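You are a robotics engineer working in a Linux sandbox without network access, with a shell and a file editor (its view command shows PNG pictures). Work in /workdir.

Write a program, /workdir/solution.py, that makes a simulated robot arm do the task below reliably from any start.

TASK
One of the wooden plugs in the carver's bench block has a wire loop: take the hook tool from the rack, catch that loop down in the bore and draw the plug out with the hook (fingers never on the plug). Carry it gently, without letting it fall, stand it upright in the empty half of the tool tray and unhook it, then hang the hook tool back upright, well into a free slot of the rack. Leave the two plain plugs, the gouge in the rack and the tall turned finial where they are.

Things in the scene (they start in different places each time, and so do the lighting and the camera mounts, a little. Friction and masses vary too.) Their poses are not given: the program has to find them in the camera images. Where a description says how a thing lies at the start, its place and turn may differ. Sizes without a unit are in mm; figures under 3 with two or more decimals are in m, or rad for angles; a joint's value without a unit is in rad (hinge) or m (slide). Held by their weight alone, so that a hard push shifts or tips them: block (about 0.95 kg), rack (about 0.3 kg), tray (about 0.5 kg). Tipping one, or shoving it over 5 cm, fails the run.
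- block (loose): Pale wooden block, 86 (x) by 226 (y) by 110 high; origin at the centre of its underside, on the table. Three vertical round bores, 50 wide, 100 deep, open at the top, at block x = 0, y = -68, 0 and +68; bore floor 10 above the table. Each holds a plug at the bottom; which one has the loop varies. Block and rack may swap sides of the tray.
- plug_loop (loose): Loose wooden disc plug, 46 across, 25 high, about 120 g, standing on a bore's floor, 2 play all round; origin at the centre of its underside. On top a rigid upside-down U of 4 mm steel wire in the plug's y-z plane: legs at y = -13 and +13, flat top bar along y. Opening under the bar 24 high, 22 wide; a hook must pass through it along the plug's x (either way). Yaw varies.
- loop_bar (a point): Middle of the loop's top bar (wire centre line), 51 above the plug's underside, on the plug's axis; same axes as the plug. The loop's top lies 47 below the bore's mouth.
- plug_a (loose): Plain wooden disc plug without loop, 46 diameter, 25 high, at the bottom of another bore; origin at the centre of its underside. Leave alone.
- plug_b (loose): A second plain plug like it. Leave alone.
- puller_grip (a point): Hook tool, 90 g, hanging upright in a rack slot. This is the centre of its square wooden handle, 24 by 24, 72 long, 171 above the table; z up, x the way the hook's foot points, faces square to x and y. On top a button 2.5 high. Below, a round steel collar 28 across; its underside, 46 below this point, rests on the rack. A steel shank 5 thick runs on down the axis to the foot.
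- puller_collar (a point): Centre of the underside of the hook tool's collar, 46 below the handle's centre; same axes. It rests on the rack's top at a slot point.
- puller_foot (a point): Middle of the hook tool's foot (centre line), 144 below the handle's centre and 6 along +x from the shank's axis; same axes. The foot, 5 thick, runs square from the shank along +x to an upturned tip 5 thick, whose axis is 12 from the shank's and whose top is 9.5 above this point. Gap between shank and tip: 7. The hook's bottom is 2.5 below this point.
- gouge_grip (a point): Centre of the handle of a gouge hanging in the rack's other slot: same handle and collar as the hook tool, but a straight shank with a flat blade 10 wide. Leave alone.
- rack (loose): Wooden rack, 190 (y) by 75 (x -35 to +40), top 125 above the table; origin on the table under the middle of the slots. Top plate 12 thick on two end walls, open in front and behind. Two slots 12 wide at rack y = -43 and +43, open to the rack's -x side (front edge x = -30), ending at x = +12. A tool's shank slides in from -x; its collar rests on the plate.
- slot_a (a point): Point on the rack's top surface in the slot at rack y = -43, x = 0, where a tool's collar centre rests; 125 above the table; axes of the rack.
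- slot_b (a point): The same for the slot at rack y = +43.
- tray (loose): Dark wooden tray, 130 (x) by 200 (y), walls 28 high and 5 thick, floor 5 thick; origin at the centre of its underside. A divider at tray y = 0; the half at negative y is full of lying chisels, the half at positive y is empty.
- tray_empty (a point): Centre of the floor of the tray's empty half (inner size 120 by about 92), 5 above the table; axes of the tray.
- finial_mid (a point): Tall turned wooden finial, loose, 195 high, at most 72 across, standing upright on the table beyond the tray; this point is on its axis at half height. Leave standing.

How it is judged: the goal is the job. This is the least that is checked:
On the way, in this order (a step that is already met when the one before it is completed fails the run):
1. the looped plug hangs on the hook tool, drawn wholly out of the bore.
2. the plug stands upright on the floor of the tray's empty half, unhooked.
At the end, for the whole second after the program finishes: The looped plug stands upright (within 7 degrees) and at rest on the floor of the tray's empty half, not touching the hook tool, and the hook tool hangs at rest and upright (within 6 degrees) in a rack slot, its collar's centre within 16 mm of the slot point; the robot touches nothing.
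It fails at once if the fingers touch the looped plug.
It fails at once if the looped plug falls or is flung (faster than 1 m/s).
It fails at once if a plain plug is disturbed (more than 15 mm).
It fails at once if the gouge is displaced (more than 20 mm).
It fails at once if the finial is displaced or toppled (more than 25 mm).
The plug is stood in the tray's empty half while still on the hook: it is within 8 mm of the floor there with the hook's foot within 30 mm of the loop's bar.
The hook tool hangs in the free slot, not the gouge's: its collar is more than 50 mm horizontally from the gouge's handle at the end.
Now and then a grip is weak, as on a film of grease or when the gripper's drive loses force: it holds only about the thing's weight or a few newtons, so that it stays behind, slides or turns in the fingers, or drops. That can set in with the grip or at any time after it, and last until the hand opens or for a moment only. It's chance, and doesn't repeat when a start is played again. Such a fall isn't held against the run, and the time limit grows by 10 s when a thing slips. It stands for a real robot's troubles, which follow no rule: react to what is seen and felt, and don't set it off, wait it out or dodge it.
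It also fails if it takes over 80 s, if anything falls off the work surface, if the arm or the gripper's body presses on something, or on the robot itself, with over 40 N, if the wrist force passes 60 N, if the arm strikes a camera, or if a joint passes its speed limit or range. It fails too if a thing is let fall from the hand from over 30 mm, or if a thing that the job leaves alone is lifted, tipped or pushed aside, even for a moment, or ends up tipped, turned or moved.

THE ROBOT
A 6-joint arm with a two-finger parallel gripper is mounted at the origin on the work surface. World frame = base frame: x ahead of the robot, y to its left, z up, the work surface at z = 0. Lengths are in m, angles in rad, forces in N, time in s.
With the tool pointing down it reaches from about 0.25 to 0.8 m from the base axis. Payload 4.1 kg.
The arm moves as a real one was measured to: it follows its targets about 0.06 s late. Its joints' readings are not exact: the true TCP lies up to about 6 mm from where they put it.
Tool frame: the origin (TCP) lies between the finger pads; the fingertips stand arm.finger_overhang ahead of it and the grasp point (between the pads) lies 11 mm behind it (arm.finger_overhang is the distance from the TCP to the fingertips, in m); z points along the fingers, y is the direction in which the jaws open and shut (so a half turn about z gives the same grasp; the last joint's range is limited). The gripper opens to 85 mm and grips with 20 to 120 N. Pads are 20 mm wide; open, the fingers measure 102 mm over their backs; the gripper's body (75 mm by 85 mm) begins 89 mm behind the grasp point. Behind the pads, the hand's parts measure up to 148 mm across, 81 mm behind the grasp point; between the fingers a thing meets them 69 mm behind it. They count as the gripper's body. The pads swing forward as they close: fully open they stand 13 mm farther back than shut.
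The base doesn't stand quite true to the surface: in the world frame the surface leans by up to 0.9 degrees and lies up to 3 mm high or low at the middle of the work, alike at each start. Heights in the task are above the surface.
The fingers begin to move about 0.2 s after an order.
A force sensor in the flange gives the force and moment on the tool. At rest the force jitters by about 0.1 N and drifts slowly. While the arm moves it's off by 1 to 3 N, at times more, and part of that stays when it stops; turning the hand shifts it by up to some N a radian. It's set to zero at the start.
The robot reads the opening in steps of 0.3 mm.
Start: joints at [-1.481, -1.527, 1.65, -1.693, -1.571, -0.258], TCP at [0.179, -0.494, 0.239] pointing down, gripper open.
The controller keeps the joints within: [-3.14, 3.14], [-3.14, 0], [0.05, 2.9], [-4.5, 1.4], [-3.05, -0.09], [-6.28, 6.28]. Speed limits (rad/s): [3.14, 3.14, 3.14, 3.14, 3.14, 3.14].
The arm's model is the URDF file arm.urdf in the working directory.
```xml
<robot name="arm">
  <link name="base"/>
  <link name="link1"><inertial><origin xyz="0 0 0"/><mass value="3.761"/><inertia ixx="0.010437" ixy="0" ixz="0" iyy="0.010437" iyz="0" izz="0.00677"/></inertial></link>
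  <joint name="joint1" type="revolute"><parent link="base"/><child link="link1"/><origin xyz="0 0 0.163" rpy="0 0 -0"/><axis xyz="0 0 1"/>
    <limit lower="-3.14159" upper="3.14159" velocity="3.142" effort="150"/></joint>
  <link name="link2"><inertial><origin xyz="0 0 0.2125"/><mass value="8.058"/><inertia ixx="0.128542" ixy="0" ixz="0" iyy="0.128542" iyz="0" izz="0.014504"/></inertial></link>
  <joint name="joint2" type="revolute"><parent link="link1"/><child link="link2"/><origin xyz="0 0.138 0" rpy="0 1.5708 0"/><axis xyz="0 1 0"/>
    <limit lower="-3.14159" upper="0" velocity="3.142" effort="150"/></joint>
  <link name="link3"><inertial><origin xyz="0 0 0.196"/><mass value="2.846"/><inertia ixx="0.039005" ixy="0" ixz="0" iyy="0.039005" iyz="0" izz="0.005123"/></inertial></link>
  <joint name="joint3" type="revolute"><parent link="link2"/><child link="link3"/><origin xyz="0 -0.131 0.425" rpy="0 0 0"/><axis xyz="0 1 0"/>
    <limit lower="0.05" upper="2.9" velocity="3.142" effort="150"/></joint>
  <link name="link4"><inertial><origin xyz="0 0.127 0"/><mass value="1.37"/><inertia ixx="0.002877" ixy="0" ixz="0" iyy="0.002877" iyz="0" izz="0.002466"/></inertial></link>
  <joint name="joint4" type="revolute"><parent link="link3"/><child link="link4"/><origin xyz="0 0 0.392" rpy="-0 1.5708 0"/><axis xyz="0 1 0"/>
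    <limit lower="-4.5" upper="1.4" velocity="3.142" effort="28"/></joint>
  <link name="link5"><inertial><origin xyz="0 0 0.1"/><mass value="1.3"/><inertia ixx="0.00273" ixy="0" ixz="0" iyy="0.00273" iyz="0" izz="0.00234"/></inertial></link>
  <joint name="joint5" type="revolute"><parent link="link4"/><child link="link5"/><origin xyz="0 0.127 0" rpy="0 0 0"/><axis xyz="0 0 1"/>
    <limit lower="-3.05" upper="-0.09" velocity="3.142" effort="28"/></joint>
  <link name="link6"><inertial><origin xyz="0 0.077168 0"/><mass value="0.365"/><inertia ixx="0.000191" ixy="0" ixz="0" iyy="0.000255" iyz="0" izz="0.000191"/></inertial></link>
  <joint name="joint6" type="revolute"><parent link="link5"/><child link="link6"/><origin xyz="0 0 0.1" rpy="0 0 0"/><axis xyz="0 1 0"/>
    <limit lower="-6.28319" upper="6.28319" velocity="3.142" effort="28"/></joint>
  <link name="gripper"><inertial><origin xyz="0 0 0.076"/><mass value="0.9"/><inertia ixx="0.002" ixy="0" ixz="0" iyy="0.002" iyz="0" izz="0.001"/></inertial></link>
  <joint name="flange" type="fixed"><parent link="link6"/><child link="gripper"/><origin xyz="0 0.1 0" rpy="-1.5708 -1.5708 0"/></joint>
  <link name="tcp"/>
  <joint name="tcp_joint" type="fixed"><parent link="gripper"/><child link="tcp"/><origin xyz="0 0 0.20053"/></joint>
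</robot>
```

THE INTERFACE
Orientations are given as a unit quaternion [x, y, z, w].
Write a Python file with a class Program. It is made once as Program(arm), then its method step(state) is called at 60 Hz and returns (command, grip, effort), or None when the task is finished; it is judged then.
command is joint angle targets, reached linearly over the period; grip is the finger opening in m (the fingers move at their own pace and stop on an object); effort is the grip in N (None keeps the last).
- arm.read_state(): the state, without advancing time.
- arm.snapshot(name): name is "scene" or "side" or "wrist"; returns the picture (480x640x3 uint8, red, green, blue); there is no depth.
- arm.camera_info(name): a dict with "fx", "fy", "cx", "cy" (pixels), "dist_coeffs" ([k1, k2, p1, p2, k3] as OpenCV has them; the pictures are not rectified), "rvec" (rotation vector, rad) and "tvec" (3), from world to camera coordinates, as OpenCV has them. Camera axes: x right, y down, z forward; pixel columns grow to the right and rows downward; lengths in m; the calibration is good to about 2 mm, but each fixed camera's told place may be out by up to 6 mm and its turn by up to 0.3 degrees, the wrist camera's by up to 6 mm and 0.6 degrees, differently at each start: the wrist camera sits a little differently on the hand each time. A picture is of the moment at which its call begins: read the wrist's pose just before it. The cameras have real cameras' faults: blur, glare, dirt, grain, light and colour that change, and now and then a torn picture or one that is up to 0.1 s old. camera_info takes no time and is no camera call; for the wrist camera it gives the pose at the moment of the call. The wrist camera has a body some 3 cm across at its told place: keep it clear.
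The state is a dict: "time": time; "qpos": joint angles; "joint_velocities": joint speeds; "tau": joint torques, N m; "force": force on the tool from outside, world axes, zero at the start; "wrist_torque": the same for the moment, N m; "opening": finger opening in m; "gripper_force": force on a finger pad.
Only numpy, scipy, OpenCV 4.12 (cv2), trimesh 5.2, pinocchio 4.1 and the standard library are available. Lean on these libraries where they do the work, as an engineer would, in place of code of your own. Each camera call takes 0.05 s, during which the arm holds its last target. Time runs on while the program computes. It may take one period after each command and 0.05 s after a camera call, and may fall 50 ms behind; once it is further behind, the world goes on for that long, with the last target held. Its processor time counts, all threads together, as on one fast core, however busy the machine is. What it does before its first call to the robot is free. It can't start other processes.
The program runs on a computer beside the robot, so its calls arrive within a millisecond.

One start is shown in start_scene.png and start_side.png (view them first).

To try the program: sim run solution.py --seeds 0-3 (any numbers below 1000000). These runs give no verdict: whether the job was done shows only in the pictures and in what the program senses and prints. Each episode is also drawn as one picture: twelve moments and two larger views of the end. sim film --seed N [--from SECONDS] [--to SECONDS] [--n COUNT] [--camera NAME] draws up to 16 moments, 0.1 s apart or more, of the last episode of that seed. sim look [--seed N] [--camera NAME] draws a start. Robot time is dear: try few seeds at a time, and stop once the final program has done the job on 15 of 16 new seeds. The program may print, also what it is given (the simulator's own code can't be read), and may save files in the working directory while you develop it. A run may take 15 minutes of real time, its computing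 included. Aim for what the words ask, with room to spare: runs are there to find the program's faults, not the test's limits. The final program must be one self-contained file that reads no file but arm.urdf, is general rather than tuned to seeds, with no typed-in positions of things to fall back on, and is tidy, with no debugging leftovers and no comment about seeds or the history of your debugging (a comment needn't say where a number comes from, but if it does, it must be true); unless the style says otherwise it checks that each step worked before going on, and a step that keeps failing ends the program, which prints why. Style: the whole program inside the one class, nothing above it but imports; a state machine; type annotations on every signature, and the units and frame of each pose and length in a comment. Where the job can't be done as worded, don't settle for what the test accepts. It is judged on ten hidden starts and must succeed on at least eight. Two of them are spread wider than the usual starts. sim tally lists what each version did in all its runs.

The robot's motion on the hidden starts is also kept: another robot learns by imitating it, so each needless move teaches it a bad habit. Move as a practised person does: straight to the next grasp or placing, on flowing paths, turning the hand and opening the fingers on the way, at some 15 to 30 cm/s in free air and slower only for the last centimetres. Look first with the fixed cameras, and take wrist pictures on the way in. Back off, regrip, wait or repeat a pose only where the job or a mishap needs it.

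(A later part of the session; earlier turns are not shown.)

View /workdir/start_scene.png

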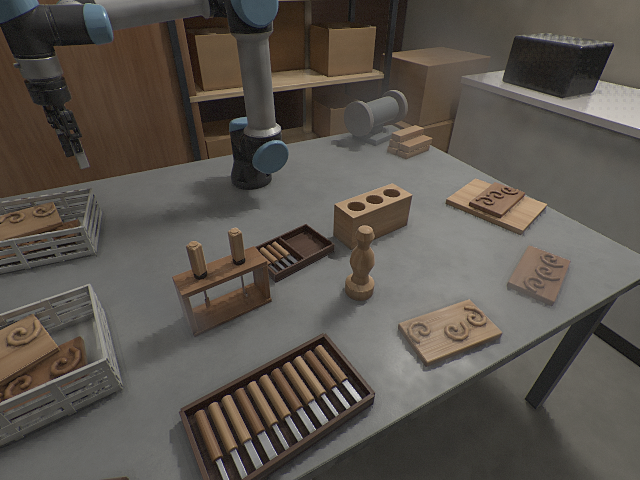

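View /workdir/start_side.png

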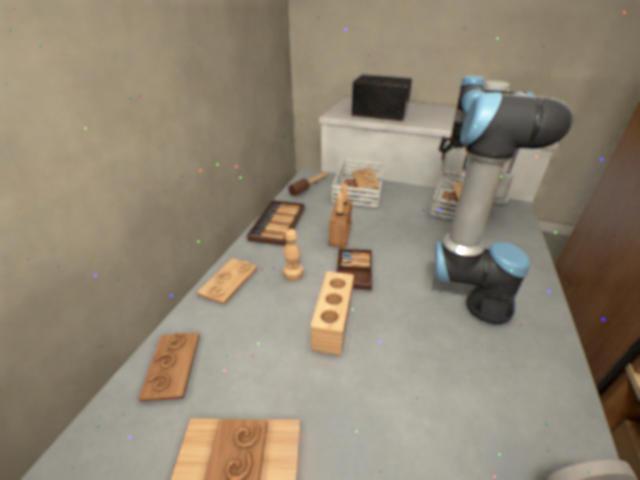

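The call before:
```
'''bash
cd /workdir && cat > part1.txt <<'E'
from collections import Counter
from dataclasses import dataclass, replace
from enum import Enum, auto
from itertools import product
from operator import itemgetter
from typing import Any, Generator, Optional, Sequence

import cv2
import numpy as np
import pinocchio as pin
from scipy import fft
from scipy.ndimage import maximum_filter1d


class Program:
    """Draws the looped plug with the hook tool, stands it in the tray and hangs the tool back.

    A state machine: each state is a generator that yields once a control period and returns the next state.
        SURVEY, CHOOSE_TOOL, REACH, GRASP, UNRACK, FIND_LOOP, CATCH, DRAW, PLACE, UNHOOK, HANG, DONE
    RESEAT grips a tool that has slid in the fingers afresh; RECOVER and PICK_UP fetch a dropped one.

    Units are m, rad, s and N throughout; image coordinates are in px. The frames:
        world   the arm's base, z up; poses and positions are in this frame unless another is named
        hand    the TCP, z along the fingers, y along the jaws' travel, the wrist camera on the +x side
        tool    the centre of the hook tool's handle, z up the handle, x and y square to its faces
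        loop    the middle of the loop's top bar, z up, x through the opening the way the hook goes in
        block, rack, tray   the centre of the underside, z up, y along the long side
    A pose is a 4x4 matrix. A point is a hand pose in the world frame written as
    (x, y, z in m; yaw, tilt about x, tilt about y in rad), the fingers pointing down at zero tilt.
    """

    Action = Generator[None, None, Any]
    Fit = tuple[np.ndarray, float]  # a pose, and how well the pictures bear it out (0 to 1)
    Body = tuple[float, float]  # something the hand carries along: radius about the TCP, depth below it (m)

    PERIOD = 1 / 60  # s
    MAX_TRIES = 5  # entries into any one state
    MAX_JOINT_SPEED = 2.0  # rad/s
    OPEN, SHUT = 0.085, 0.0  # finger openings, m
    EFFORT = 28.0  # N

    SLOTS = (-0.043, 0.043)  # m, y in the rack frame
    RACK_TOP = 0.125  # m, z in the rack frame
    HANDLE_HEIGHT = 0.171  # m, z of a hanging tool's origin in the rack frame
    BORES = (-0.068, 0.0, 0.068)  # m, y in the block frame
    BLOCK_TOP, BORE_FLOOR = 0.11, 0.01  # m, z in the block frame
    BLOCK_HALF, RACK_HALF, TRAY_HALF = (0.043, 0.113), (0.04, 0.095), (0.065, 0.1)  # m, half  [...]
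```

        options = np.radians(list(product([51, 47, 43], [0, -11, 11, -22, 22, -33, 33], [0, 30, 60, 90])))
        for slant, bearing, twist in options[np.argsort(abs(options - (0, wanted, 0)) @ (-3, 1.5, 0.35))]:
            heading = self.yaw(self.rack) + bearing
            ray = np.array([np.sin(slant) * np.cos(heading), np.sin(slant) * np.sin(heading), -np.cos(slant)])
            upright = self.hand_pose([0, 0, 0, heading - np.pi / 2 - twist, 0, 0])[:3, :3]
            axes = pin.exp3(self.turn_between(upright @ gaze, ray)) @ upright
            position = ends - 0.37 * ray - axes @ eye
            position[2] = max(position[2], 0.16)
            if np.hypot(*(position - 0.3 * axes[:, 2])[:2]) < 0.23:  # the wrist would be too near the base
                continue
            for bow in (0.0, 0.06):
                strokes = self.route(self.point_of(self.frame(position, pin.log3(axes))), [(0.055, 0.02)], bow=bow)
                if self.comfortable(strokes):
                    return strokes
        raise self.Failure("the arm cannot look under the rack's plate")

E
cat > part2.txt <<'E'
    # ---- Motion. Lengths are in m, angles in rad, speeds in m/s and times in s. ----

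    def forward(self, joints: Sequence[float]) -> np.ndarray:
        """World pose of the hand at these joint angles."""
        pin.framesForwardKinematics(self.model, self.data, np.asarray(joints, float))
        return self.data.oMf[self.tcp].homogeneous.copy()

    def solve(self, pose: np.ndarray, joints: np.ndarray, rounds: int) -> np.ndarray:
        """Joint angles near the given ones for a world pose of the hand, or for the nearest pose in range."""
        for _ in range(rounds):
            now = self.forward(joints)
            error = np.r_[pose[:3, 3] - now[:3, 3], pin.log3(pose[:3, :3] @ now[:3, :3].T)]
            jacobian = pin.computeFrameJacobian(self.model, self.data, joints, self.tcp, pin.LOCAL_WORLD_ALIGNED)
            wanted = np.linalg.lstsq(jacobian, error, rcond=1e-3)[0]
            wanted /= max(1.0, abs(wanted).max() / 0.3)
            change = np.clip(wanted, *(self.joint_range - joints))
            free = change == wanted
            if not free.all():
                rest = error - jacobian @ (change * ~free)
                change[free] = np.linalg.lstsq(jacobian[:, free], rest, rcond=1e-3)[0].clip(-0.3, 0.3)
            joints = np.clip(joints + change, *self.joint_range)
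        return joints

    def joint_margin(self, joints: np.ndarray) -> float:
        """How far the joint nearest to an end of its range is from it."""
        return float(abs(self.joint_range - joints).min())

    def comfortable(self, strokes: list) -> bool:
        """Whether the joints follow these strokes well inside their ranges and speeds."""
        joints, interval = self.joints, 0.12
        for time in np.arange(self.clock, max(stroke.end for stroke in strokes) + interval, interval):
            point = self.goal + sum(stroke.change * self.progress(stroke, time) for stroke in strokes)
            before, joints = joints, self.solve(self.hand_pose(point), joints, 2)
            if self.joint_margin(joints) < 0.05 or abs(joints - before).max() > 1.1 * self.MAX_JOINT_SPEED * interval:
                return False
        return True

    def hand_pose(self, point: Sequence[float]) -> np.ndarray:
        """World pose of the hand at a point."""
        down = np.diag([1.0, -1, -1, 1])
        return self.frame(point[:3], (point[4], point[5], 0)) @ self.frame(turn=(0, 0, point[3])) @ down

    def point_of(self, pose: np.ndarray) -> np.ndarray:
        """The point of a world pose of the hand, with the yaw nearest the present one."""
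        tilt = self.turn_between((0, 0, -1), pose[:3, 2])
        yaw = self.yaw(self.frame(turn=-tilt) @ pose)
        return np.r_[pose[:3, 3], self.goal[3] + self.wrap(yaw - self.goal[3]), tilt[:2]]

    def unwound(self, point: np.ndarray) -> np.ndarray:
        """The same point with the yaw nearest the first one, so that the last joint does not wind up."""
        return np.r_[point[:3], self.first_yaw + self.wrap(point[3] - self.first_yaw), point[4:]]

    @staticmethod
    def progress(stroke: Stroke, time: Any) -> Any:
        """Share of a stroke that is done at a time, or at each of several."""
        def swept(elapsed: Any) -> Any:
            u = np.clip(elapsed / stroke.ramp, 0, 1)
            return stroke.ramp * (u ** 3 - u ** 4 / 2) + np.maximum(elapsed - stroke.ramp, 0)
        return (swept(time - stroke.start) - swept(time - stroke.start - stroke.cruise)) / stroke.cruise

    def target(self, time: float) -> np.ndarray:
        """The point at which the hand should be at a time."""
        return self.goal - sum(stroke.change * (1 - self.progress(stroke, time)) for stroke in self.strokes)

    def halt(self) -> None:
        """Stops the hand where it is."""
        self.strokes = []
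        self.goal = self.point_of(self.forward(self.sensed["qpos"]))

    def stroke(self, change: Sequence[float], speed: float, ramp: float) -> Stroke:
        """A stroke that starts now and turns the hand at no more than 1.4 rad/s."""
        change = np.r_[change, np.zeros(6 - len(change))]
        cruise = max(np.linalg.norm(change[:3]) / speed, np.linalg.norm(change[3:]) / 1.4, 0.02)
        return self.Stroke(change, self.clock, cruise, ramp)

    def begin(self, strokes: list) -> None:
        """Adds strokes to those under way."""
        self.strokes += strokes
        self.goal = self.goal + sum(stroke.change for stroke in strokes)

    def shift(self, change: Sequence[float], speed: float, ramp: float) -> None:
        """Starts a straight move by a change of point, world frame."""
        self.begin([self.stroke(change, speed, ramp)])

    def move(self, point: Sequence[float], speed: float, ramp: float) -> None:
        """Starts a straight move to a point."""
        self.shift(np.r_[point, np.zeros(6 - len(point))] - self.goal, speed, ramp)

    def bodies(self) -> list:
        """The fingers, the gripper's body and the held tool, with the plug if it is on the hook."""
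        foot = self.FOOT_DROP + np.linalg.inv(self.tool)[2, 3]
        return [(0.035, 0.01), (0.06, -0.03), (0.032, foot + 0.047) if self.loaded else (0.016, foot + 0.003)]

    @staticmethod
    def gap(pose: np.ndarray, half: Sequence[float], places: np.ndarray) -> np.ndarray:
        """Distance from each world x, y to the footprint of a thing with this world pose and these half sizes."""
        local = (places - pose[:2, 3]) @ pose[:2, :2]
        return np.linalg.norm(np.maximum(abs(local) - half, 0), axis=-1)

    def floor(self, places: np.ndarray, bodies: Sequence[Body]) -> np.ndarray:
        """Lowest world z of the TCP at each world x, y at which the bodies pass over the things on the table."""
        things = [(self.block, self.BLOCK_HALF, self.BLOCK_TOP), (self.tray, self.TRAY_HALF, 0.028),
                  (self.rack, (0.035, 0.095), self.RACK_TOP), (self.rack, (0.012, 0.055), 0.21),  # plate, handles
                  (self.finial, (0.04, 0.04), 0.205)]
        lowest = np.zeros(len(places))
        for (pose, half, top), (radius, depth) in product(things, bodies):
            near = self.gap(pose, half, places) < radius + 0.008
            lowest[near] = np.maximum(lowest[near], pose[2, 3] + top + depth + 0.012)
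        return lowest

    def route(self, point: Sequence[float], bodies: Sequence[Body], speed: float = 0.27, ramp: float = 0.45,
              bow: float = 0.0) -> list:
        """Strokes to a point in one arc, no higher than the things on the way need, bowed outward by `bow`."""
        start = self.goal
        change = np.r_[point, np.zeros(6 - len(point))] - start
        across = self.stroke(change * (1, 1, 0, 1, 1, 1), speed, ramp)
        across.change[4:] = 0
        tilting = min(across.cruise, np.linalg.norm(change[4:]) / 0.8 + 0.02)
        level = [across, self.Stroke(change * (0, 0, 0, 0, 1, 1), self.clock + across.cruise - tilting, tilting, ramp)]
        if bow:
            outward = np.r_[start[:2] + change[:2] / 2, 0, 0, 0, 0]
            outward *= bow / np.linalg.norm(outward)
            level += [self.Stroke(sign * outward, self.clock + share * across.cruise, across.cruise / 2, ramp)
                      for sign, share in ((1, 0), (-1, 0.5))]
        times = self.clock + np.linspace(0, across.cruise + ramp, 80)[4:-4]
        lowest = self.floor(start[:2] + sum(np.outer(self.progress(s, times), s.change[:2]) for s in level), bodies)
        top = max(start[2], point[2], lowest.max() + 0.006)
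        up, down = (self.stroke((0, 0, rise), 0.7 * speed, ramp) for rise in (top - start[2], point[2] - top))

        def clears(strokes: list, delay: float) -> bool:
            height = start[2] + sum(s.change[2] * self.progress(s, times + delay) for s in strokes)
            height -= sum(s.change[2] * (1 - self.progress(s, times + delay)) for s in self.strokes)
            return bool((height >= lowest).all())

        lead = 0.0  # by which the rise must start before the way across
        while not clears([up], lead) and lead < up.cruise + ramp:
            lead += 0.04
        for stroke in level:
            stroke.start += lead
        down.start = max(self.clock, across.start + across.cruise - down.cruise)
        while not clears([up, down], lead) and down.start < across.end:
            down.start += 0.04
        return [stroke for stroke in (up, *level, down) if abs(stroke.change).max() > 1e-5]

    def tick(self) -> Action:
        """Waits one period and watches the grip."""
        yield
        if self.holding and self.sensed["opening"] < 0.016:
            raise self.Dropped

    def pause(self, seconds: float) -> Action:
        """Waits while any strokes go on."""
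        for _ in range(round(seconds / self.PERIOD)):
            yield from self.tick()

    def until_left(self, seconds: float, limit: float = np.inf) -> Action:
        """Waits until the strokes have this long to go; stops and returns True if the force changes by `limit` N."""
        end = max((stroke.end for stroke in self.strokes), default=self.clock)
        usual = np.array(self.sensed["force"])
        while self.clock < end - seconds:
            yield from self.tick()
            felt = self.sensed["force"] - usual
            if np.linalg.norm(felt) > limit:
                self.halt()
                yield from self.pause(0.15)
                return True
            usual += 0.01 * felt
        return False

    def until_near(self, distance: float) -> Action:
        """Waits until the hand is this near its goal, a turn of 1 rad counting as 0.15 m."""
        while np.linalg.norm((self.target(self.clock) - self.goal) * (1, 1, 1, 0.15, 0.15, 0.15)) > distance:
            yield from self.tick()

    def close(self) -> Action:
        """Shuts the fingers on the loose tool; returns whether they stopped at the handle's width."""
        self.grip = self.SHUT
        yield from self.until_left(0)
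        yield from self.pause(0.05)
        openings = []
        for _ in range(60):
            openings.append(self.sensed["opening"])
            yield
            if len(openings) > 5 and np.ptp(openings[-5:]) < 5e-4 and openings[-1] < 0.035:
                break
        self.holding = 0.02 < openings[-1] < 0.026
        # The jaws centre and square the handle; what is left free is its place and lean between the pads.
        hand = self.hand_pose(self.goal)
        seen = np.linalg.inv(hand) @ self.loose_tool
        self.tool = self.frame((seen[0, 3], 0, seen[2, 3]), (0, np.arctan2(-seen[0, 2], -seen[2, 2]), 0)) @ self.SQUARE
        x, y, _ = self.foot_direction @ (hand @ self.tool)[:3, :3]
        self.feet = 4 * np.array([x, y, -x, -y])
        self.quarter = int(self.feet.argmax())
        return self.holding

    def let_go(self, opening: float) -> None:
        """Orders the fingers open and notes where the tool was."""
        hand = self.forward(self.sensed["qpos"])
        self.loose_tool, self.lost_at = hand @ self.tool, hand[:3, 3]
        sureness = min(np.diff(np.sort(self.feet))[-1], 1)
        self.foot_direction = sureness * (self.loose_tool @ self.frame(turn=(0, 0, self.foot_turn())))[:3, 0]
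        self.holding, self.grip = False, opening

    def release(self, opening: float) -> Action:
        """Opens the fingers and waits until they are clear of the handle."""
        self.let_go(opening)
        for _ in range(60):
            if self.sensed["opening"] > 0.034:
                return
            yield
        raise self.Failure("the fingers do not open")

    # ---- Geometry. Lengths are in m, angles in rad. ----

    @staticmethod
    def frame(position: Sequence[float] = (0, 0, 0), turn: Sequence[float] = (0, 0, 0)) -> np.ndarray:
        """The pose with this position and rotation vector."""
        return pin.SE3(pin.exp3(np.array(turn, float)), np.array(position, float)).homogeneous

    @staticmethod
    def apply(pose: np.ndarray, positions: Any) -> np.ndarray:
        """Positions in a pose's own frame, taken to the frame the pose is given in."""
        return np.asarray(positions, float) @ pose[:3, :3].T + pose[:3, 3]

    @staticmethod
    def yaw(pose: np.ndarray) -> float:
        """Bearing of a pose's x axis about z."""
        return float(np.arctan2(pose[1, 0], pose[0, 0]))

    @staticmethod
    def turn_between(source: Sequence[float], result: Sequence[float]) -> np.ndarray:
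        """Rotation vector of the least turn from one direction to another."""
        turn = pin.Quaternion.FromTwoVectors(np.array(source, float), np.array(result, float))
        return pin.log3(turn.matrix())

    @staticmethod
    def wrap(angle: float, period: float = 2 * np.pi) -> float:
        """The angle brought to within half a period of zero."""
        return (angle + period / 2) % period - period / 2

    # ---- Shapes of the things, each in m in its own frame. ----

    @staticmethod
    def line(start: Sequence[float], end: Sequence[float], step: float = 0.006, radius: float = 0.0,
             dark: Sequence[float] = (0, 0, 0)) -> np.ndarray:
        """Edge rows along a straight edge, or along both sides of a rod."""
        span = np.subtract(end, start)
        length = np.linalg.norm(span)
        count = max(1, round(length / step))
        places = start + np.outer((np.arange(count) + 0.5) / count, span)
        return np.vstack([np.c_[places, np.tile([*span / length, r, *dark], (count, 1))] for r in {radius, -radius}])

    @staticmethod
    def ring(centre: Sequence[float], radius: float, count: int, dark_inside: bool = False) -> np.ndarray:
        """Edge rows round a level circle."""
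        angle = np.arange(count) * 2 * np.pi / count
        outward = np.c_[np.cos(angle), np.sin(angle), np.zeros(count)]
        return np.c_[centre + radius * outward, np.cross((0, 0, 1), outward), np.zeros(count), -outward * dark_inside]

    def outline(self, x: Sequence[float], y: Sequence[float], z: float, step: float = 0.006,
                radius: float = 0.0) -> np.ndarray:
        """Edge rows round a level rectangle."""
        corners = [(x[0], y[0], z), (x[1], y[0], z), (x[1], y[1], z), (x[0], y[1], z)]
        return np.vstack([self.line(corners[k - 1], corners[k], step, radius) for k in range(4)])

    def posts(self, x: Sequence[float], y: Sequence[float], z: Sequence[float], step: float = 0.008,
              radius: float = 0.0) -> np.ndarray:
        """Edge rows along the upright edges of a box."""
        return np.vstack([self.line((a, b, z[0]), (a, b, z[1]), step, radius) for a in x for b in y])

    def build_furniture_shapes(self) -> None:
        """Shapes of block, rack, tray and finial, and plans: the level edges by which the first three are sought."""
        x, y, top = (-0.043, 0.043), (-0.113, 0.113), self.BLOCK_TOP
        mouths = [self.ring((0, bore, top), 0.025, 24, True) for bore in self.BORES]
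        sides = [self.outline(x, y, 0.0, 0.015), self.posts(x, y, (0, top), 0.015)]
        self.block_plan = np.vstack([self.outline(x, y, top)] + mouths)
        self.block_shape = self.Shape(np.vstack([self.block_plan] + sides), np.array([[x, y, (0, top)]]))

        x, y, base, top, handle = (-0.03, 0.035), (-0.095, 0.095), (-0.035, 0.04), self.RACK_TOP, (-0.012, 0.012)
        edges = [self.outline(x, y, top), self.outline(base, y, 0.0, 0.008), self.posts(x, y, (0.008, top)),
                 self.posts(x, (-0.083, 0.083), (0.008, 0.113), 0.012)]
        edges += [self.line((a, -0.083, z), (a, 0.083, z), 0.012)
                  for a, z in (*product(x, [0.113]), *product(base, [0.008]))]
        wood = [[x, y, (0.113, top)], [base, y, (0, 0.008)], [x, (-0.095, -0.083), (0, top)],
                [x, (0.083, 0.095), (0, top)]]
        handles = [[handle, np.add(handle, slot), (top, 0.207)] for slot in self.SLOTS]
        self.rack_shape = self.Shape(np.vstack(edges), np.array(wood + handles))
        edges += [self.line((0, slot, 0.135), (0, slot, 0.207), 0.006, 0.0135) for slot in self.SLOTS]
        self.full_rack_shape = self.Shape(np.vstack(edges), np.array(wood))
        self.rack_plan = np.vstack([self.outline(x, y, top, 0.004), self.outline(base, y, 0.003, 0.004)]
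                                   + [self.outline(handle, np.add(handle, slot), 0.207, 0.002) for slot in self.SLOTS])

        x, y, top = (-0.065, 0.065), (-0.1, 0.1), 0.028
        edges = [self.outline(x, y, top), self.outline(x, y, 0.0), self.posts(x, y, (0, top))]
        self.tray_shape = self.Shape(np.vstack(edges), np.array([[x, y, (0, top)]]))
        self.tray_plan = np.vstack([self.outline(x, y, top, 0.004), self.line((-0.06, 0, top), (0.06, 0, top), 0.004)])

        turned = self.line((0, 0, 0), (0, 0, 0.195), 0.005, 1.0)
        turned[:, 6] *= np.interp(turned[:, 2], (0, 0.035, 0.062, 0.1, 0.13, 0.15, 0.174, 0.195),  # radius by height
                                  (0.035, 0.035, 0.018, 0.029, 0.024, 0.013, 0.021, 0.015))
        edges = [turned, self.ring((0, 0, 0), 0.035, 30), self.ring((0, 0, 0.195), 0.015, 14)]
        self.finial_shape = self.Shape(np.vstack(edges), np.array([[(-0.025, 0.025), (-0.025, 0.025), (0, 0.03)]]))

    def build_small_shapes(self) -> None:
        """Shapes of the tool (tool frame), the plug's top (loop frame) and the open fingers (hand frame)."""
        full, flat, rounding, top = (-0.012, 0.012), (-0.008, 0.008), 0.004, 0.032
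        wood = np.array([[full, flat, (-0.036, top)], [flat, full, (-0.036, top)], [flat, flat, (0, 0.036)]])
        crown = self.outline(flat, flat, top, 0.0008, rounding)
        neck = np.vstack([self.line(start, end, 0.0013, dark=(0, 0, -1)) for side in full for start, end in (
            [(side, k, -0.036) for k in flat], [(k, side, -0.036) for k in flat])])
        collar = self.ring((0, 0, -self.COLLAR_DROP), 0.0135, 32, True)
        edges = [self.posts(flat, flat, (-0.035, top), 0.006, rounding), crown, neck, collar]
        self.handle_shape = self.Shape(np.vstack(edges), wood)
        edges = [self.posts(flat, flat, (-0.035, top), 0.003, rounding), crown[::3], neck,
                 self.line((0, 0, -0.046), (0, 0, -0.037), 0.002, 0.0135),
                 self.line((0, 0, -0.052), (0, 0, -0.143), 0.004, 0.0025)]
        self.tool_shape = self.Shape(np.vstack(edges), wood)
        # Of a held tool the wrist camera sees the edges that run from jaw to jaw, the shank's end and the foot.
        ends = np.vstack([crown, neck, collar])
        ends = ends[(abs(ends[:, 3]) > 0.7) & (abs(ends[:, 0]) < 0.007)]
        self.butt_shape = self.Shape(ends, wood)
        shank = self.line((0, 0, -0.1), (0, 0, -0.143), 0.003, 0.0025)
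        feet = [self.line((0.004 * x, 0.004 * y, -0.144), (0.013 * x, 0.013 * y, -0.144), 0.0013, 0.0025)
                for x, y in ((1, 0), (0, 1), (-1, 0), (0, -1))]
        self.held_shapes = [self.Shape(np.vstack([ends, foot, shank]), wood) for foot in feet]

        nothing = np.zeros((0, 3, 2))
        self.plug_shape = self.Shape(self.ring((0, 0, 0.025 - self.BAR_HEIGHT), 0.023, 48), nothing)
        inner, outer, tip = 0.0426, 0.0506, -0.005
        self.finger_shape = self.Shape(np.vstack([edge for side in (-1, 1) for edge in (
            self.line((-0.009, side * inner, tip), (0.009, side * inner, tip), 0.001),
            self.line((0.01, side * (inner + 0.001), tip), (0.01, side * (outer - 0.001), tip), 0.0005),
            self.line((-0.01, side * inner, tip - 0.003), (-0.01, side * inner, tip - 0.05), 0.002),
            self.line((0.01, side * outer, tip - 0.003), (0.01, side * outer, tip - 0.035), 0.003))]), nothing)

    # ---- Taking pictures. Lengths are in m. ----

    def make_view(self, info: dict, picture: np.ndarray) -> View:
        """A view from a camera's calibration and its picture."""
        image = cv2.GaussianBlur(picture.astype(np.float32), (5, 5), 0.9)
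        image /= np.median(image[::12, ::12]) + 1
        matrix = np.array([[info["fx"], 0, info["cx"]], [0, info["fy"], info["cy"]], [0, 0, 1]])
        pose = np.linalg.inv(self.frame(info["tvec"], info["rvec"]))
        return self.View(image, pose, matrix, np.asarray(info["dist_coeffs"], float))

    def look_fixed(self, name: str, count: int) -> View:
        """The mean of some pictures from a fixed camera."""
        return self.make_view(self.arm.camera_info(name), np.mean([self.arm.snapshot(name) for _ in range(count)], 0))

    def look(self) -> View:
        """A wrist picture, with the fingers and the held tool masked."""
        state = self.arm.read_state()
        view = self.make_view(self.arm.camera_info("wrist"), self.arm.snapshot("wrist"))
        view.hand = self.forward(state["qpos"])
        view.pose = view.hand @ self.mount @ np.linalg.inv(view.hand) @ view.pose
        half = state["opening"] / 2
        tip = 0.008 - 0.013 * (2 * half / self.OPEN) ** 2
        boxes = [(view.hand, x, np.multiply(side, y), z) for side in (-1, 1) for x, y, z in (  # hand frame
            ((-0.011, 0.011), (half, half + 0.01), (tip + 0.002, -0.08)),
            ((-0.009, 0.009), (half + 0.004, half + 0.018), (tip - 0.04, -0.08)),
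            ((-0.03, 0.014), (half + 0.002, 0.074), (tip - 0.075, -0.11)),
            ((-0.03, 0.012), (0, 0.04), (-0.105, -0.11)))]
        if self.holding:
            tool = view.hand @ self.tool @ self.frame(turn=(0, 0, self.foot_turn()))
            handle, wire = (-0.015, 0.015), (-0.004, 0.004)  # tool frame
            boxes += [(tool, handle, handle, (-0.046, 0.038)), (tool, wire, wire, (-0.146, 0)),
                      (tool, (0, 0.016), wire, (-0.146, -0.135))]
        view.clear = np.ones(view.image.shape[:2], np.uint8)
        for pose, *box in boxes:
            corners = self.project(view, self.apply(pose, list(product(*box))))
            cv2.fillConvexPoly(view.clear, cv2.convexHull(corners.astype(np.int32)), 0)
        return view

    def calibrate(self, view: View) -> None:
        """Corrects the wrist camera's pose, in this view too, by where it sees the open fingers."""
        spread = [0.004] * 3 + [0.006] * 3
        fingers, quality = self.fit([replace(view, clear=None)], self.finger_shape, view.hand, spread, 6000)
        if quality > self.mount_quality + 0.05:
            self.mount, self.mount_quality = np.linalg.inv(fingers) @ view.hand @ self.mount, quality
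            view.pose = view.hand @ np.linalg.inv(fingers) @ view.pose

    def sight(self, view: View, shape: Shape, pose: np.ndarray, spread: float, surprise: float) -> Action:
        """Refines a world pose by a wrist picture, taking another if it fits badly or is off by over `surprise`."""
        sightings = []
        for attempt in range(3):
            if attempt:
                yield from self.until_left(-0.12)
                yield from self.tick()
                view, spread = self.look(), 0.008
            found, quality = self.fit([view], shape, pose, (spread, spread, spread / 2, 0.004, 0.004, 4 * spread), 3000)
            sightings.append((quality + 0.05 * attempt, view, found))
            if quality > 0.45 and (attempt or np.linalg.norm((found - pose) @ (0, 0, 0.1, 1)) < surprise):
                break
        quality, view, found = max(sightings, key=itemgetter(0))
        if quality < 0.35:
            raise self.Failure("the wrist camera does not find the thing where the fixed cameras saw it")
        return view, found

    def project(self, view: View, positions: np.ndarray) -> np.ndarray:
        """Pixels of world positions. Far outside the picture, where the lens model folds back, it is extended."""
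        local = self.apply(np.linalg.inv(view.pose), positions).reshape(-1, 3)
        rays = local[:, :2] / np.maximum(local[:, 2:], 0.02)
        beyond = np.maximum(np.linalg.norm(rays, axis=1, keepdims=True) / 1.22, 1)
        pixels, _ = cv2.projectPoints(np.c_[rays / beyond, np.ones(len(rays))], np.zeros(3), np.zeros(3),
                                      view.matrix, view.distortion)
        centre = view.matrix[:2, 2]
        return (centre + (pixels[:, 0] - centre) * beyond).reshape(*positions.shape[:-1], 2)

    @staticmethod
    def sample(image: np.ndarray, pixels: np.ndarray) -> np.ndarray:
        """The image's values at a grid of pixels."""
        return cv2.remap(image, pixels.astype(np.float32), None, cv2.INTER_LINEAR, borderMode=cv2.BORDER_REPLICATE)

    # ---- Fitting shapes to pictures. A spread is how far a pose may be off along (m) and about (rad) its axes. ----

    def fit(self, views: Sequence[View], shape: Shape, pose: np.ndarray, spread: Sequence[float], tries: int) -> Fit:
        """Moves a world pose until the shape's edges lie on the pictures': a random search, then least squares."""
        spread = np.asarray(spread, float)
        total = np.zeros(6)
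        for searching in (True, False, False):
            parts = [self.edge_profiles(view, shape, pose, 36 if searching else 4) for view in views]
            strength, jacobian = (np.vstack(part) for part in zip(*parts))
            if len(strength) < 12:
                return pose, 0.0
            jacobian = jacobian * spread
            move = self.search(strength, jacobian, tries) if searching else self.settle(strength, jacobian, total)
            total += move
            pose = pose @ self.frame(*(move * spread).reshape(2, 3))
        centre = strength[:, 3:6].max(1)
        return pose, float(np.mean(centre / (centre + 0.06) * (centre >= 0.9 * strength.max(1))))

    def edge_profiles(self, view: View, shape: Shape, pose: np.ndarray, reach: int) -> tuple[np.ndarray, np.ndarray]:
        """For each visible edge row: the contrast up to `reach` px across it, and its px of shift per change of pose."""
        eye = self.apply(np.linalg.inv(pose), view.pose[:3, 3])
        places, along, radius = shape.edges[:, :3], shape.edges[:, 3:6], shape.edges[:, 6:7]
        side = np.cross(along, eye - places)
        places = places + radius * side / np.linalg.norm(side, axis=1, keepdims=True)
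        step = 1e-4
        moved = self.project(view, self.apply(pose, places[:, None] + step * np.vstack([np.zeros(3), np.eye(3)])))
        pixels, slope = moved[:, 0], (moved[:, 1:] - moved[:, :1]) / step
        tangent = np.einsum("nk,nkd->nd", along, slope)
        tangent /= np.linalg.norm(tangent, axis=1, keepdims=True) + 1e-9
        normal = tangent[:, ::-1] * (1, -1)
        shift = np.einsum("nkd,nd->nk", slope, normal)
        seen = ((pixels > 4) & (pixels < (635, 475))).all(1) & ~self.hidden(places, eye, shape.solids)
        if view.clear is not None:
            seen &= self.sample(view.clear, pixels[None])[0] > 0
        if not seen.any():
            return np.zeros((0, 2 * reach + 1)), np.zeros((0, 6))
        comb = pixels[seen, None] + np.arange(-reach - 1, reach + 2)[:, None] * normal[seen, None]
        colour = sum(self.sample(view.image, comb + k * tangent[seen, None]) for k in (-2, 0, 2)) / 3
        level = colour.mean((1, 2))[:, None]
        if reach < 10:  # undoing the gamma keeps a blurred edge from shifting to its dark side
            colour = colour ** 2 / (2 * level[..., None] + 1e-3)
        change, between = colour[:, 2:] - colour[:, :-2], colour[:, 1:-1] + 0.02
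        shade = change.mean(2)
        tint = change - shade[..., None] * between / between.mean(2, keepdims=True)
        strength = np.sqrt(shade ** 2 + 3 * (tint ** 2).sum(2)) / (level + 0.15)
        darker = (shape.edges[seen, 7:] * shift[seen]).sum(1, keepdims=True)
        strength[shade * darker > 0] *= 0.15
        return strength, np.c_[shift, np.cross(places, shift)][seen]

    @staticmethod
    def hidden(places: np.ndarray, eye: np.ndarray, solids: np.ndarray) -> np.ndarray:
        """Which places have a solid between them and the eye, all in m in the shape's frame."""
        ray = (eye - places)[:, None, :, None] + 1e-9
        cuts = (solids + (1e-5, -1e-5) - places[:, None, :, None]) / ray
        enter, leave = cuts.min(3).max(2), cuts.max(3).min(2)
        return ((enter < leave) & (leave > 0)).any(1)

    def search(self, strength: np.ndarray, jacobian: np.ndarray, tries: int) -> np.ndarray:
        """The change of pose, in spreads, that puts most edges on contrast: random guesses, narrowed in rounds."""
        keep = slice(None, None, 1 + len(strength) // 160)
        strength, jacobian = strength[keep], jacobian[keep].astype(np.float32)
        merit = (strength / (strength + 0.12)).astype(np.float32)
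        count, width = merit.shape
        scale = np.sqrt((jacobian ** 2).mean(0)) + 1e-6
        guesses = self.random.standard_normal((tries, 6)) * 1.2
        for slack, jitter in ((5, 2.0), (3, 1.0), (1, 0.5), (1, 0.0)):  # px
            table = maximum_filter1d(merit, slack, axis=1).ravel()
            index = np.clip(guesses.astype(np.float32) @ jacobian.T + width / 2, 0, width - 1).astype(np.int32)
            score = table[index + np.arange(count) * width].mean(1) - 0.004 * (guesses ** 2).sum(1)
            best = guesses[np.argsort(-score)[:12]]
            noise = self.random.standard_normal((360, 6)) * np.minimum(jitter / scale, 0.4 * jitter)
            guesses = np.vstack([best, np.repeat(best, 30, 0) + noise])
        return best[0]

    @staticmethod
    def settle(strength: np.ndarray, jacobian: np.ndarray, total: np.ndarray) -> np.ndarray:
        """The change of pose, in spreads, that brings the edges onto their contrast peaks, by robust least squares."""
        rows, reach = np.arange(len(strength)), strength.shape[1] // 2
        peak = strength[:, 1:-1].argmax(1) + 1
        before, top, after = (strength[rows, peak + k] for k in (-1, 0, 1))
        offset = peak - reach + np.clip(0.5 * (before - after) / np.minimum(before - 2 * top + after, -1e-6), -0.5, 0.5)
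        trust = top / (top + 0.08) * (top >= np.maximum(before, after))
        move = np.zeros(6)
        for _ in range(4):
            weighted = jacobian.T * trust / (1 + (offset - jacobian @ move) ** 2)
            move = np.linalg.solve(weighted @ jacobian + np.eye(6), weighted @ offset - total)
        return move

    # ---- Finding things with the fixed cameras. Lengths are in m; `allowed` marks the map cells to search. ----

    def level_map(self, view: View, image: np.ndarray, height: float) -> np.ndarray:
        """The image laid onto the map at a world z."""
        rows, columns = self.GRID
        x, y = np.meshgrid(np.arange(1.5, columns, 4), np.arange(1.5, rows, 4))
        places = np.dstack([self.CORNER[0] + self.CELL * x, self.CORNER[1] + self.CELL * y, np.full_like(x, height)])
        return self.sample(image, cv2.resize(self.project(view, places), (columns, rows)))

    def edge_directions(self, view: View, height: float) -> np.ndarray:
        """Map of the picture's edges at a world z, as complex numbers with twice the gradient's angle."""
        logs = np.log(self.level_map(view, view.image, height) + 0.12)
        flat = np.dstack([logs.mean(2), 2 * (logs[..., 0] - logs[..., 2])])
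        slope = cv2.Sobel(flat, -1, 1, 0, scale=1 / 8) + 1j * cv2.Sobel(flat, -1, 0, 1, scale=1 / 8)
        doubled = (slope ** 2).sum(2)
        smooth = cv2.GaussianBlur(np.dstack([doubled.real, doubled.imag, (abs(slope) ** 2).sum(2)]), (0, 0), 0.9)
        energy = smooth[..., 2] + 0.7 * cv2.blur(smooth[..., 2], (7, 7)) + 6e-4
        return (smooth[..., 0] + 1j * smooth[..., 1]) / energy

    def locate(self, views: Sequence[View], plan: np.ndarray, shape: Shape, allowed: np.ndarray) -> Fit:
        """World pose of a thing: its plan is correlated with the map at every turn and the best matches are fitted."""
        heights = np.unique(plan[:, 2].round(4))
        spectra = [fft.fft2(sum(self.edge_directions(view, z) for view in views)) for z in heights]
        yaws = np.radians(np.arange(-90, 90, 5))
        scores = []
        for yaw in yaws:
            total = 0
            for z, spectrum in zip(heights, spectra):
                part = plan[abs(plan[:, 2] - z) < 1e-4]
                place = (part[:, 0] + 1j * part[:, 1]) * np.exp(1j * yaw) / self.CELL
                stencil = np.zeros(self.GRID, np.complex64)
                np.add.at(stencil, (place.imag.round().astype(int), place.real.round().astype(int)),
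                          -((part[:, 3] + 1j * part[:, 4]) * np.exp(1j * yaw)) ** 2)
                total = total + spectrum * fft.fft2(stencil).conj()
            scores.append(fft.ifft2(total).real)
        scores = np.where(allowed, scores, -np.inf)
        fits = []
        for _ in range(5):
            k, row, column = np.unravel_index(scores.argmax(), scores.shape)
            scores[max(k - 3, 0):k + 4, max(row - 5, 0):row + 6, max(column - 5, 0):column + 6] = -np.inf
            guess = self.frame((*self.cells[row, column], 0), (0, 0, yaws[k]))
            fits.append(self.fit(views, shape, guess, (0.008, 0.008, 0.002, 0, 0, 0.06), 300))
        return max(fits, key=itemgetter(1))

    def orient_tray(self, views: Sequence[View]) -> np.ndarray:
        """The tray's world pose, turned so that its +y half is the one without the chisels' stripes."""
        x, y = np.meshgrid(np.linspace(-0.045, 0.045, 24), np.linspace(0.015, 0.085, 24))  # tray frame
        options = [self.tray, self.tray @ self.frame(turn=(0, 0, np.pi))]
        stripes = np.zeros(2)
        for (k, pose), view in product(enumerate(options), views):
            pixels = self.project(view, self.apply(pose, np.dstack([x, y, np.full_like(x, 0.018)])))
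            shade = np.log(self.sample(view.image, pixels).mean(2) + 0.1)
            stripes[k] += np.median(abs(shade[2:] - shade[:-2]))
        return options[stripes.argmin()]

    def locate_finial(self, views: Sequence[View], allowed: np.ndarray) -> np.ndarray:
        """World pose of the finial's foot, sought where both cameras see wood at every height."""
        woods = []
        for view in views:
            warmth = (view.image[..., 0] - view.image[..., 2]) / (view.image.sum(2) + 0.1)
            woods.append(np.clip(warmth - np.median(self.level_map(view, warmth, 0)[::4, ::4]), 0, 0.05))
        solid = [np.min([self.level_map(view, wood, z) for view, wood in zip(views, woods)], 0)
                 for z in (0.02, 0.06, 0.1, 0.14, 0.18)]
        score = cv2.GaussianBlur(np.mean(solid, 0) + np.min(solid, 0), (0, 0), 2.5) * allowed
        fits = []
        for _ in range(5):
            peak = self.cells[np.unravel_index(score.argmax(), self.GRID)]
            score[np.linalg.norm(self.cells - peak, axis=2) < 0.04] = 0
            fits.append(self.fit(views, self.finial_shape, self.frame((*peak, 0)), (0.012, 0.012, 0.002, 0, 0, 0), 300))
        return max(fits, key=itemgetter(1))[0]

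    # ---- Reading wrist pictures. Lengths are in m, angles in rad. ----

    def blade_evidence(self, view: View, slot: float) -> float:
        """About how much wider on each side a hanging tool is at its lower end than up its shank."""
        step = 0.00025
        heights = np.r_[np.linspace(0.061, 0.077, 12), np.linspace(0.038, 0.054, 12)]  # shank, then end; rack frame
        across, z = np.meshgrid(np.arange(-50, 51) * step, heights)
        strip = self.sample(view.image, self.project(view, self.apply(self.rack, np.dstack([0 * z, slot + across, z]))))
        slope = cv2.Sobel(cv2.GaussianBlur(np.log(strip + 0.1), (9, 1), 0), -1, 1, 0, ksize=1)
        slope = np.concatenate([slope, 3 * (slope - slope.mean(2, keepdims=True))], 2)
        opposed = -(slope[:12, 24:57] * slope[:12, 44:77]).sum(2)  # a pair of edges one shank's width apart
        centre = 34 + np.sqrt(np.maximum(opposed, 0)).sum(0).argmax()
        offsets = np.arange(4, 30)
        growth = []
        for side in (-1, 1):
            bands = slope[:, centre + side * offsets].reshape(2, 4, 3, len(offsets), 6).mean(2)
            edge = np.linalg.norm(bands, axis=3).mean(1)
            weight = (edge - edge.min(1, keepdims=True)) ** 4 + 1e-20
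            shank, end = weight @ offsets / weight.sum(1) * step
            growth.append(end - min(shank, 0.0032))
        # A second cue: whether the end's two edges lie a shank's width apart or a blade's.
        pairs = [-(slope[12:, 34 - k:67 - k, :3] * slope[12:, 34 + k:67 + k, :3]).sum(2).mean(0) for k in (10, 18, 22)]
        narrow, wide = (pair[max(centre - 40, 0):centre - 27].max() for pair in (pairs[0], np.maximum(*pairs[1:])))
        return min(growth) + 0.002 * (wide - narrow) / (abs(wide) + abs(narrow) + 1e-4)

    def fit_hanging(self, view: View) -> Fit:
        """World pose of the tool in the hook tool's slot, up to a quarter turn."""
        yaws = np.radians(np.arange(-45, 45, 10))
        fits = [self.fit([view], self.handle_shape, self.hanging_pose(yaw=yaw),
                         (0.003, 0.003, 0.0003, 0.001, 0.001, 0.01), 300) for yaw in yaws]
        qualities = np.array([quality for _, quality in fits])
        yaw = np.angle((qualities - qualities.min()) ** 3 @ np.exp(4j * yaws)) / 4
        guess = fits[qualities.argmax()][0] @ self.frame(turn=(0, 0, yaw - yaws[qualities.argmax()]))
        return self.fit([view], self.handle_shape, guess, (0.001, 0.001, 0.0003, 0.001, 0.001, 0.02), 200)

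    def measure_grip(self) -> None:
        """Measures where across the pads the handle was gripped."""
        view = replace(self.look(), clear=None)
        pose, quality = self.fit([view], self.butt_shape, view.hand @ self.tool, (0, 0.002, 0, 0, 0, 0), 200)
        if quality > 0.35:
            self.tool = np.linalg.inv(view.hand) @ pose

    def slide_in_rack(self, view: View) -> float:
        """How far the handle has slid along the fingers, seen while the rack hides the shank."""
        guesses = [view.hand @ self.tool @ self.frame((0, 0, -slide)) for slide in (0, 0.007, 0.014)]
        fits = [self.fit([replace(view, clear=None)], self.butt_shape, guess, (0, 0, 0.003, 0, 0, 0), 100)
                for guess in guesses]
        return (np.linalg.inv(view.hand) @ max(fits, key=itemgetter(1))[0] - self.tool)[2, 3]

    def fit_held(self, view: View, pivot: np.ndarray, slides: Sequence[float], leans: Sequence[float],
                 spread: Sequence[float]) -> Fit:
        """Pose of the held tool in the hand frame, if it has slid along its axis and leaned about a hand-frame pivot.

        The spread is that of the slide, of the lean between the pads and of the lean across them.
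        """
        shape, fits = self.held_shapes[self.quarter], []
        for slide, lean in product(slides, leans):
            centre = self.apply(np.linalg.inv(self.tool), pivot) + (0, 0, slide)  # tool frame
            centred = self.Shape(shape.edges - np.r_[centre, np.zeros(7)], shape.solids - centre[:, None])
            guess = view.hand @ self.frame(pivot, (0, lean, 0)) @ self.frame(turn=pin.log3(self.tool[:3, :3]))
            pose, quality = self.fit([replace(view, clear=None)], centred, guess, (0, 0, *spread, 0), 200)
            fits.append((np.linalg.inv(view.hand) @ pose @ self.frame(-centre), quality))
        return max(fits, key=itemgetter(1))

    def check_tool(self, view: View) -> float:
        """Updates the held tool's pose; returns how far it has slid along the fingers since it was last seen."""
        before, pads = self.tool, np.array([self.tool[0, 3], 0, self.PADS])
        pose, quality = self.fit_held(view, pads, [0], [0], (0.002, 0.008, 0.005))
        if quality < 0.43:
            slides, leans = np.linspace(0, 0.04, 5), (0, -0.08, 0.08, -0.2, 0.2, -0.35, 0.35)
            slipped, merit = self.fit_held(view, pads, slides, leans, (0.004, 0.04, 0.005))
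            if merit > max(quality + 0.12, 0.5):
                pose, quality = slipped, merit
        if quality > 0.3:
            self.tool = pose
        return self.tool[2, 3] - before[2, 3]

    def foot_evidence(self, view: View) -> np.ndarray:
        """How clearly a foot shows at each quarter turn; at the first quarter it would be hidden by the tool."""
        across, along = np.meshgrid(np.arange(-16, 17) * 0.0005, np.linspace(0.006, 0.013, 8))  # tool frame
        places = np.dstack([along, across, np.full_like(along, -self.FOOT_DROP)])
        evidence = np.zeros(4)
        for quarter in (0, 2, 3):
            pose = view.hand @ self.tool @ self.frame(turn=(0, 0, quarter * np.pi / 2))
            strip = np.log(self.sample(view.image, self.project(view, self.apply(pose, places))) + 0.1)
            ridge = ((strip[:, 12:-12] - strip[:, 2:-22]) * (strip[:, 12:-12] - strip[:, 22:-2])).sum(2)
            evidence[quarter] = np.sqrt(np.maximum(ridge, 0)).mean(0).max()
        return evidence

    def bar_scores(self, view: View, bore: float) -> np.ndarray:
        """How clearly a steel bar shows in the bore at this block y, by turn and by offset in steps of 0.5 mm."""
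        across, along = np.meshgrid(np.arange(-17, 18) * 0.0005, np.linspace(-0.011, 0.011, 12))
        flat = ((across + 1j * along) * np.exp(1j * self.BAR_YAWS)[:, None, None]).reshape(-1, 35)
        places = np.dstack([flat.real, bore + flat.imag, np.full(flat.shape, self.BORE_FLOOR + self.BAR_HEIGHT)])
        pixels = self.project(view, self.apply(self.block, places))
        steel = (self.sample(view.image, pixels) @ (-0.3, 0, 1)).reshape(-1, 12, 35)
        ridge = np.minimum(steel[..., 9:-9] - steel[..., :-18], steel[..., 9:-9] - steel[..., 18:])
        clear = self.sample(view.clear, pixels).reshape(-1, 12, 35)[..., 9:-9]
        return (np.sign(ridge) * np.sqrt(abs(ridge)) * clear).sum(1) / np.maximum(clear.sum(1), 9)

    def loop_pose(self) -> np.ndarray:
        """World pose of the loop from the evidence so far, entered from the side that needs the lesser turn."""
        score = self.bars[self.bore]
        weight = np.maximum(score - 0.75 * score.max(), 0) + 1e-12
        yaw = np.angle(weight.sum(1) @ np.exp(2j * self.BAR_YAWS)) / 2
        sides = np.sign(np.cos(yaw - self.BAR_YAWS))
        offset = np.clip(sides @ weight @ np.arange(-8, 9) * 0.0005 / weight.sum(), -0.002, 0.002)
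        axis = self.block @ self.frame((0, self.BORES[self.bore], self.BORE_FLOOR + self.BAR_HEIGHT), (0, 0, yaw))
        return axis @ self.frame((offset, 0, 0), (0, 0, np.pi * (np.cos(self.yaw(axis) - self.heading()) < 0)))

    def plug_on_hook(self, view: View) -> float:
        """How clearly the plug shows hanging under the hook, 0 to 1."""
        hook = view.hand @ self.tool @ self.frame(turn=(0, 0, self.foot_turn()))
        bar = self.frame(self.apply(hook, (0.006, 0, 0.0045 - self.FOOT_DROP)))
        pose, quality = self.fit([view], self.plug_shape, bar, (0.0015, 0.0015, 0, 0, 0, 0), 200)
        return quality * (np.linalg.norm(pose[:3, 3] - bar[:3, 3]) < 0.006)

    # ---- Finding a dropped tool. Lengths are in m, angles in rad, poses in the world frame. ----

    def locate_tool(self, views: Sequence[View]) -> Optional[np.ndarray]:
        """Pose of the dropped tool, which may hang in the slot, lean in a bore or lie; None if it is not seen."""
        for upright in (True, False):
            guesses = self.upright_guesses() if upright else self.lying_guesses(views)
            fits = [self.fit(views, self.tool_shape, guess, (0.006, 0.006, 0.005, 0.08, 0.08, 0), 2000)
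                    for guess in guesses]
            rolls = np.radians(range(-45, 45, 10) if upright else [0])
            guesses = [pose @ self.frame(turn=(0, 0, roll))
                       for pose, _ in sorted(fits, key=itemgetter(1))[-3:] for roll in rolls]
            fits = [self.fit(views, self.tool_shape, guess, (0.003, 0.003, 0.003, 0.03, 0.03, 0.05), 1000)
                    for guess in guesses]
            pose, quality = max(fits, key=itemgetter(1), default=(None, 0.0))
            if quality > (0.39 if upright else 0.33):
                return pose
        return None

    def upright_guesses(self) -> list:
        """Poses of the tool hanging in the slot or leaning in a bore, if it was lost above either."""
        yaw = self.yaw(self.loose_tool)
        if self.gap(self.rack, self.RACK_HALF, self.lost_at[:2]) < 0.03:
            return [self.hanging_pose(x, yaw - self.yaw(self.rack)) for x in (0, -0.012, -0.024)]
        mouths = self.apply(self.block, [(0, bore, self.BLOCK_TOP) for bore in self.BORES])
        distances = np.linalg.norm((mouths - self.lost_at)[:, :2], axis=1)
        if distances.min() > 0.06:
            return []
        guesses = []
        for bearing, lean in product(np.radians(np.arange(0, 360, 24)), (0.1, 0.28, 0.46)):
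            outward = np.array([np.cos(bearing), np.sin(bearing), 0])
            rim = self.frame(mouths[distances.argmin()] + 0.021 * outward, lean * np.cross((0, 0, 1), outward))
            guesses.append(rim @ self.frame((0, 0, self.FOOT_DROP - 0.072 / np.cos(lean)), (0, 0, yaw)))
        return guesses

    def lying_guesses(self, views: Sequence[View]) -> list:
        """Poses of the lying tool that agree with the clearest match, for several heights of handle and shank."""
        score, places, eye = max(((*self.lying_match(view), view.pose[:3, 3]) for view in views), key=itemgetter(0))
        if score < 0.0015:
            return []
        guesses, rays = [], places - eye
        for heights in np.add(self.table_level(places[0]), list(product((0.013, 0.035, 0.057), (0.01, 0.035, 0.06)))):
            handle, shank = eye + rays * ((heights - eye[2]) / rays[:, 2])[:, None]
            x, y, z = (handle - shank) / np.linalg.norm(handle - shank)
            guesses.append(self.frame(handle, (0, 0, np.arctan2(y, x))) @ self.frame(turn=(0, np.arccos(z), 0)))
        return guesses

    def lying_match(self, view: View) -> tuple[float, np.ndarray]:
        """Best match of a pale handle, a dark collar and a long grey wire in line: score, middles of handle and wire."""
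        cell, half = 0.002, 130
        along, across = np.meshgrid(*[np.arange(-half, half + 1) * cell] * 2)
        centre = np.r_[self.lost_at[:2], self.table_level(self.lost_at) + 0.03]
        pixels = self.project(view, centre + np.dstack([along, across, 0 * along]))
        colour = np.log(self.sample(view.image, pixels) + 0.1)
        seen = (self.sample(view.clear, pixels) > 0) & ((pixels > 0) & (pixels < (639, 479))).all(2)
        tint = colour - np.median(colour[seen], 0)
        layers = np.dstack([colour.mean(2), np.clip(1 - (tint[..., 0] - tint[..., 2]) / 0.25, 0, 1) * seen,
                            np.clip(np.exp(tint[..., 1]) - np.exp(tint[..., 2]), 0, 0.3) * seen])

        def mean(layer: np.ndarray, length: int, width: int, offset: int) -> np.ndarray:
            """Mean over a window `offset` along the row from each cell; all three sizes are in cells."""
            return np.roll(cv2.blur(layer, (length, width)), -offset, 1)

        matches = []
        for degrees in range(0, 360, 3):
            turned = cv2.warpAffine(layers, cv2.getRotationMatrix2D((half, half), degrees, 1), seen.shape)
            bright, grey, pale = cv2.split(turned)
            smooth = mean(bright, 5, 1, 0)
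            ridge = (smooth - np.roll(smooth, 2, 0)) * (smooth - np.roll(smooth, -2, 0))
            wire = cv2.dilate(np.clip(ridge, 0, 0.04) ** 0.5 * grey, np.ones((2, 1)))
            shank = np.min([mean(wire, 13, 1, offset) for offset in (-33, -45, -57)], 0)
            collar = np.clip(mean(bright, 8, 7, -12) - mean(bright, 3, 9, -20), 0, 0.6)
            wood = mean(pale, 30, 7, 0)
            handle = np.maximum(wood - 0.8 * np.minimum(np.roll(wood, 12, 0), np.roll(wood, -12, 0)), 0)
            score = shank ** 2 * handle * collar
            x, y = along.flat[score.argmax()], across.flat[score.argmax()]
            plane = self.frame(centre, (0, 0, np.radians(degrees)))
            matches.append((score.max(), self.apply(plane, [(x, y, 0), (x - 0.092, y, 0)])))
        return max(matches, key=itemgetter(0))
E
cat part1.txt part2.txt > solution.py; awk 'length>120{print FILENAME": "FNR": "length}' solution.py; wc solution.py; python3 -m pyflakes solution.py 2>/dev/null; python3 -c "
exec(open('solution.py').read()); P=Program(None); print('ok')"
```

```text
solution.py: 1092: 121
solution.py: 1396: 121
 1426 10236 84750 solution.py
ok
```

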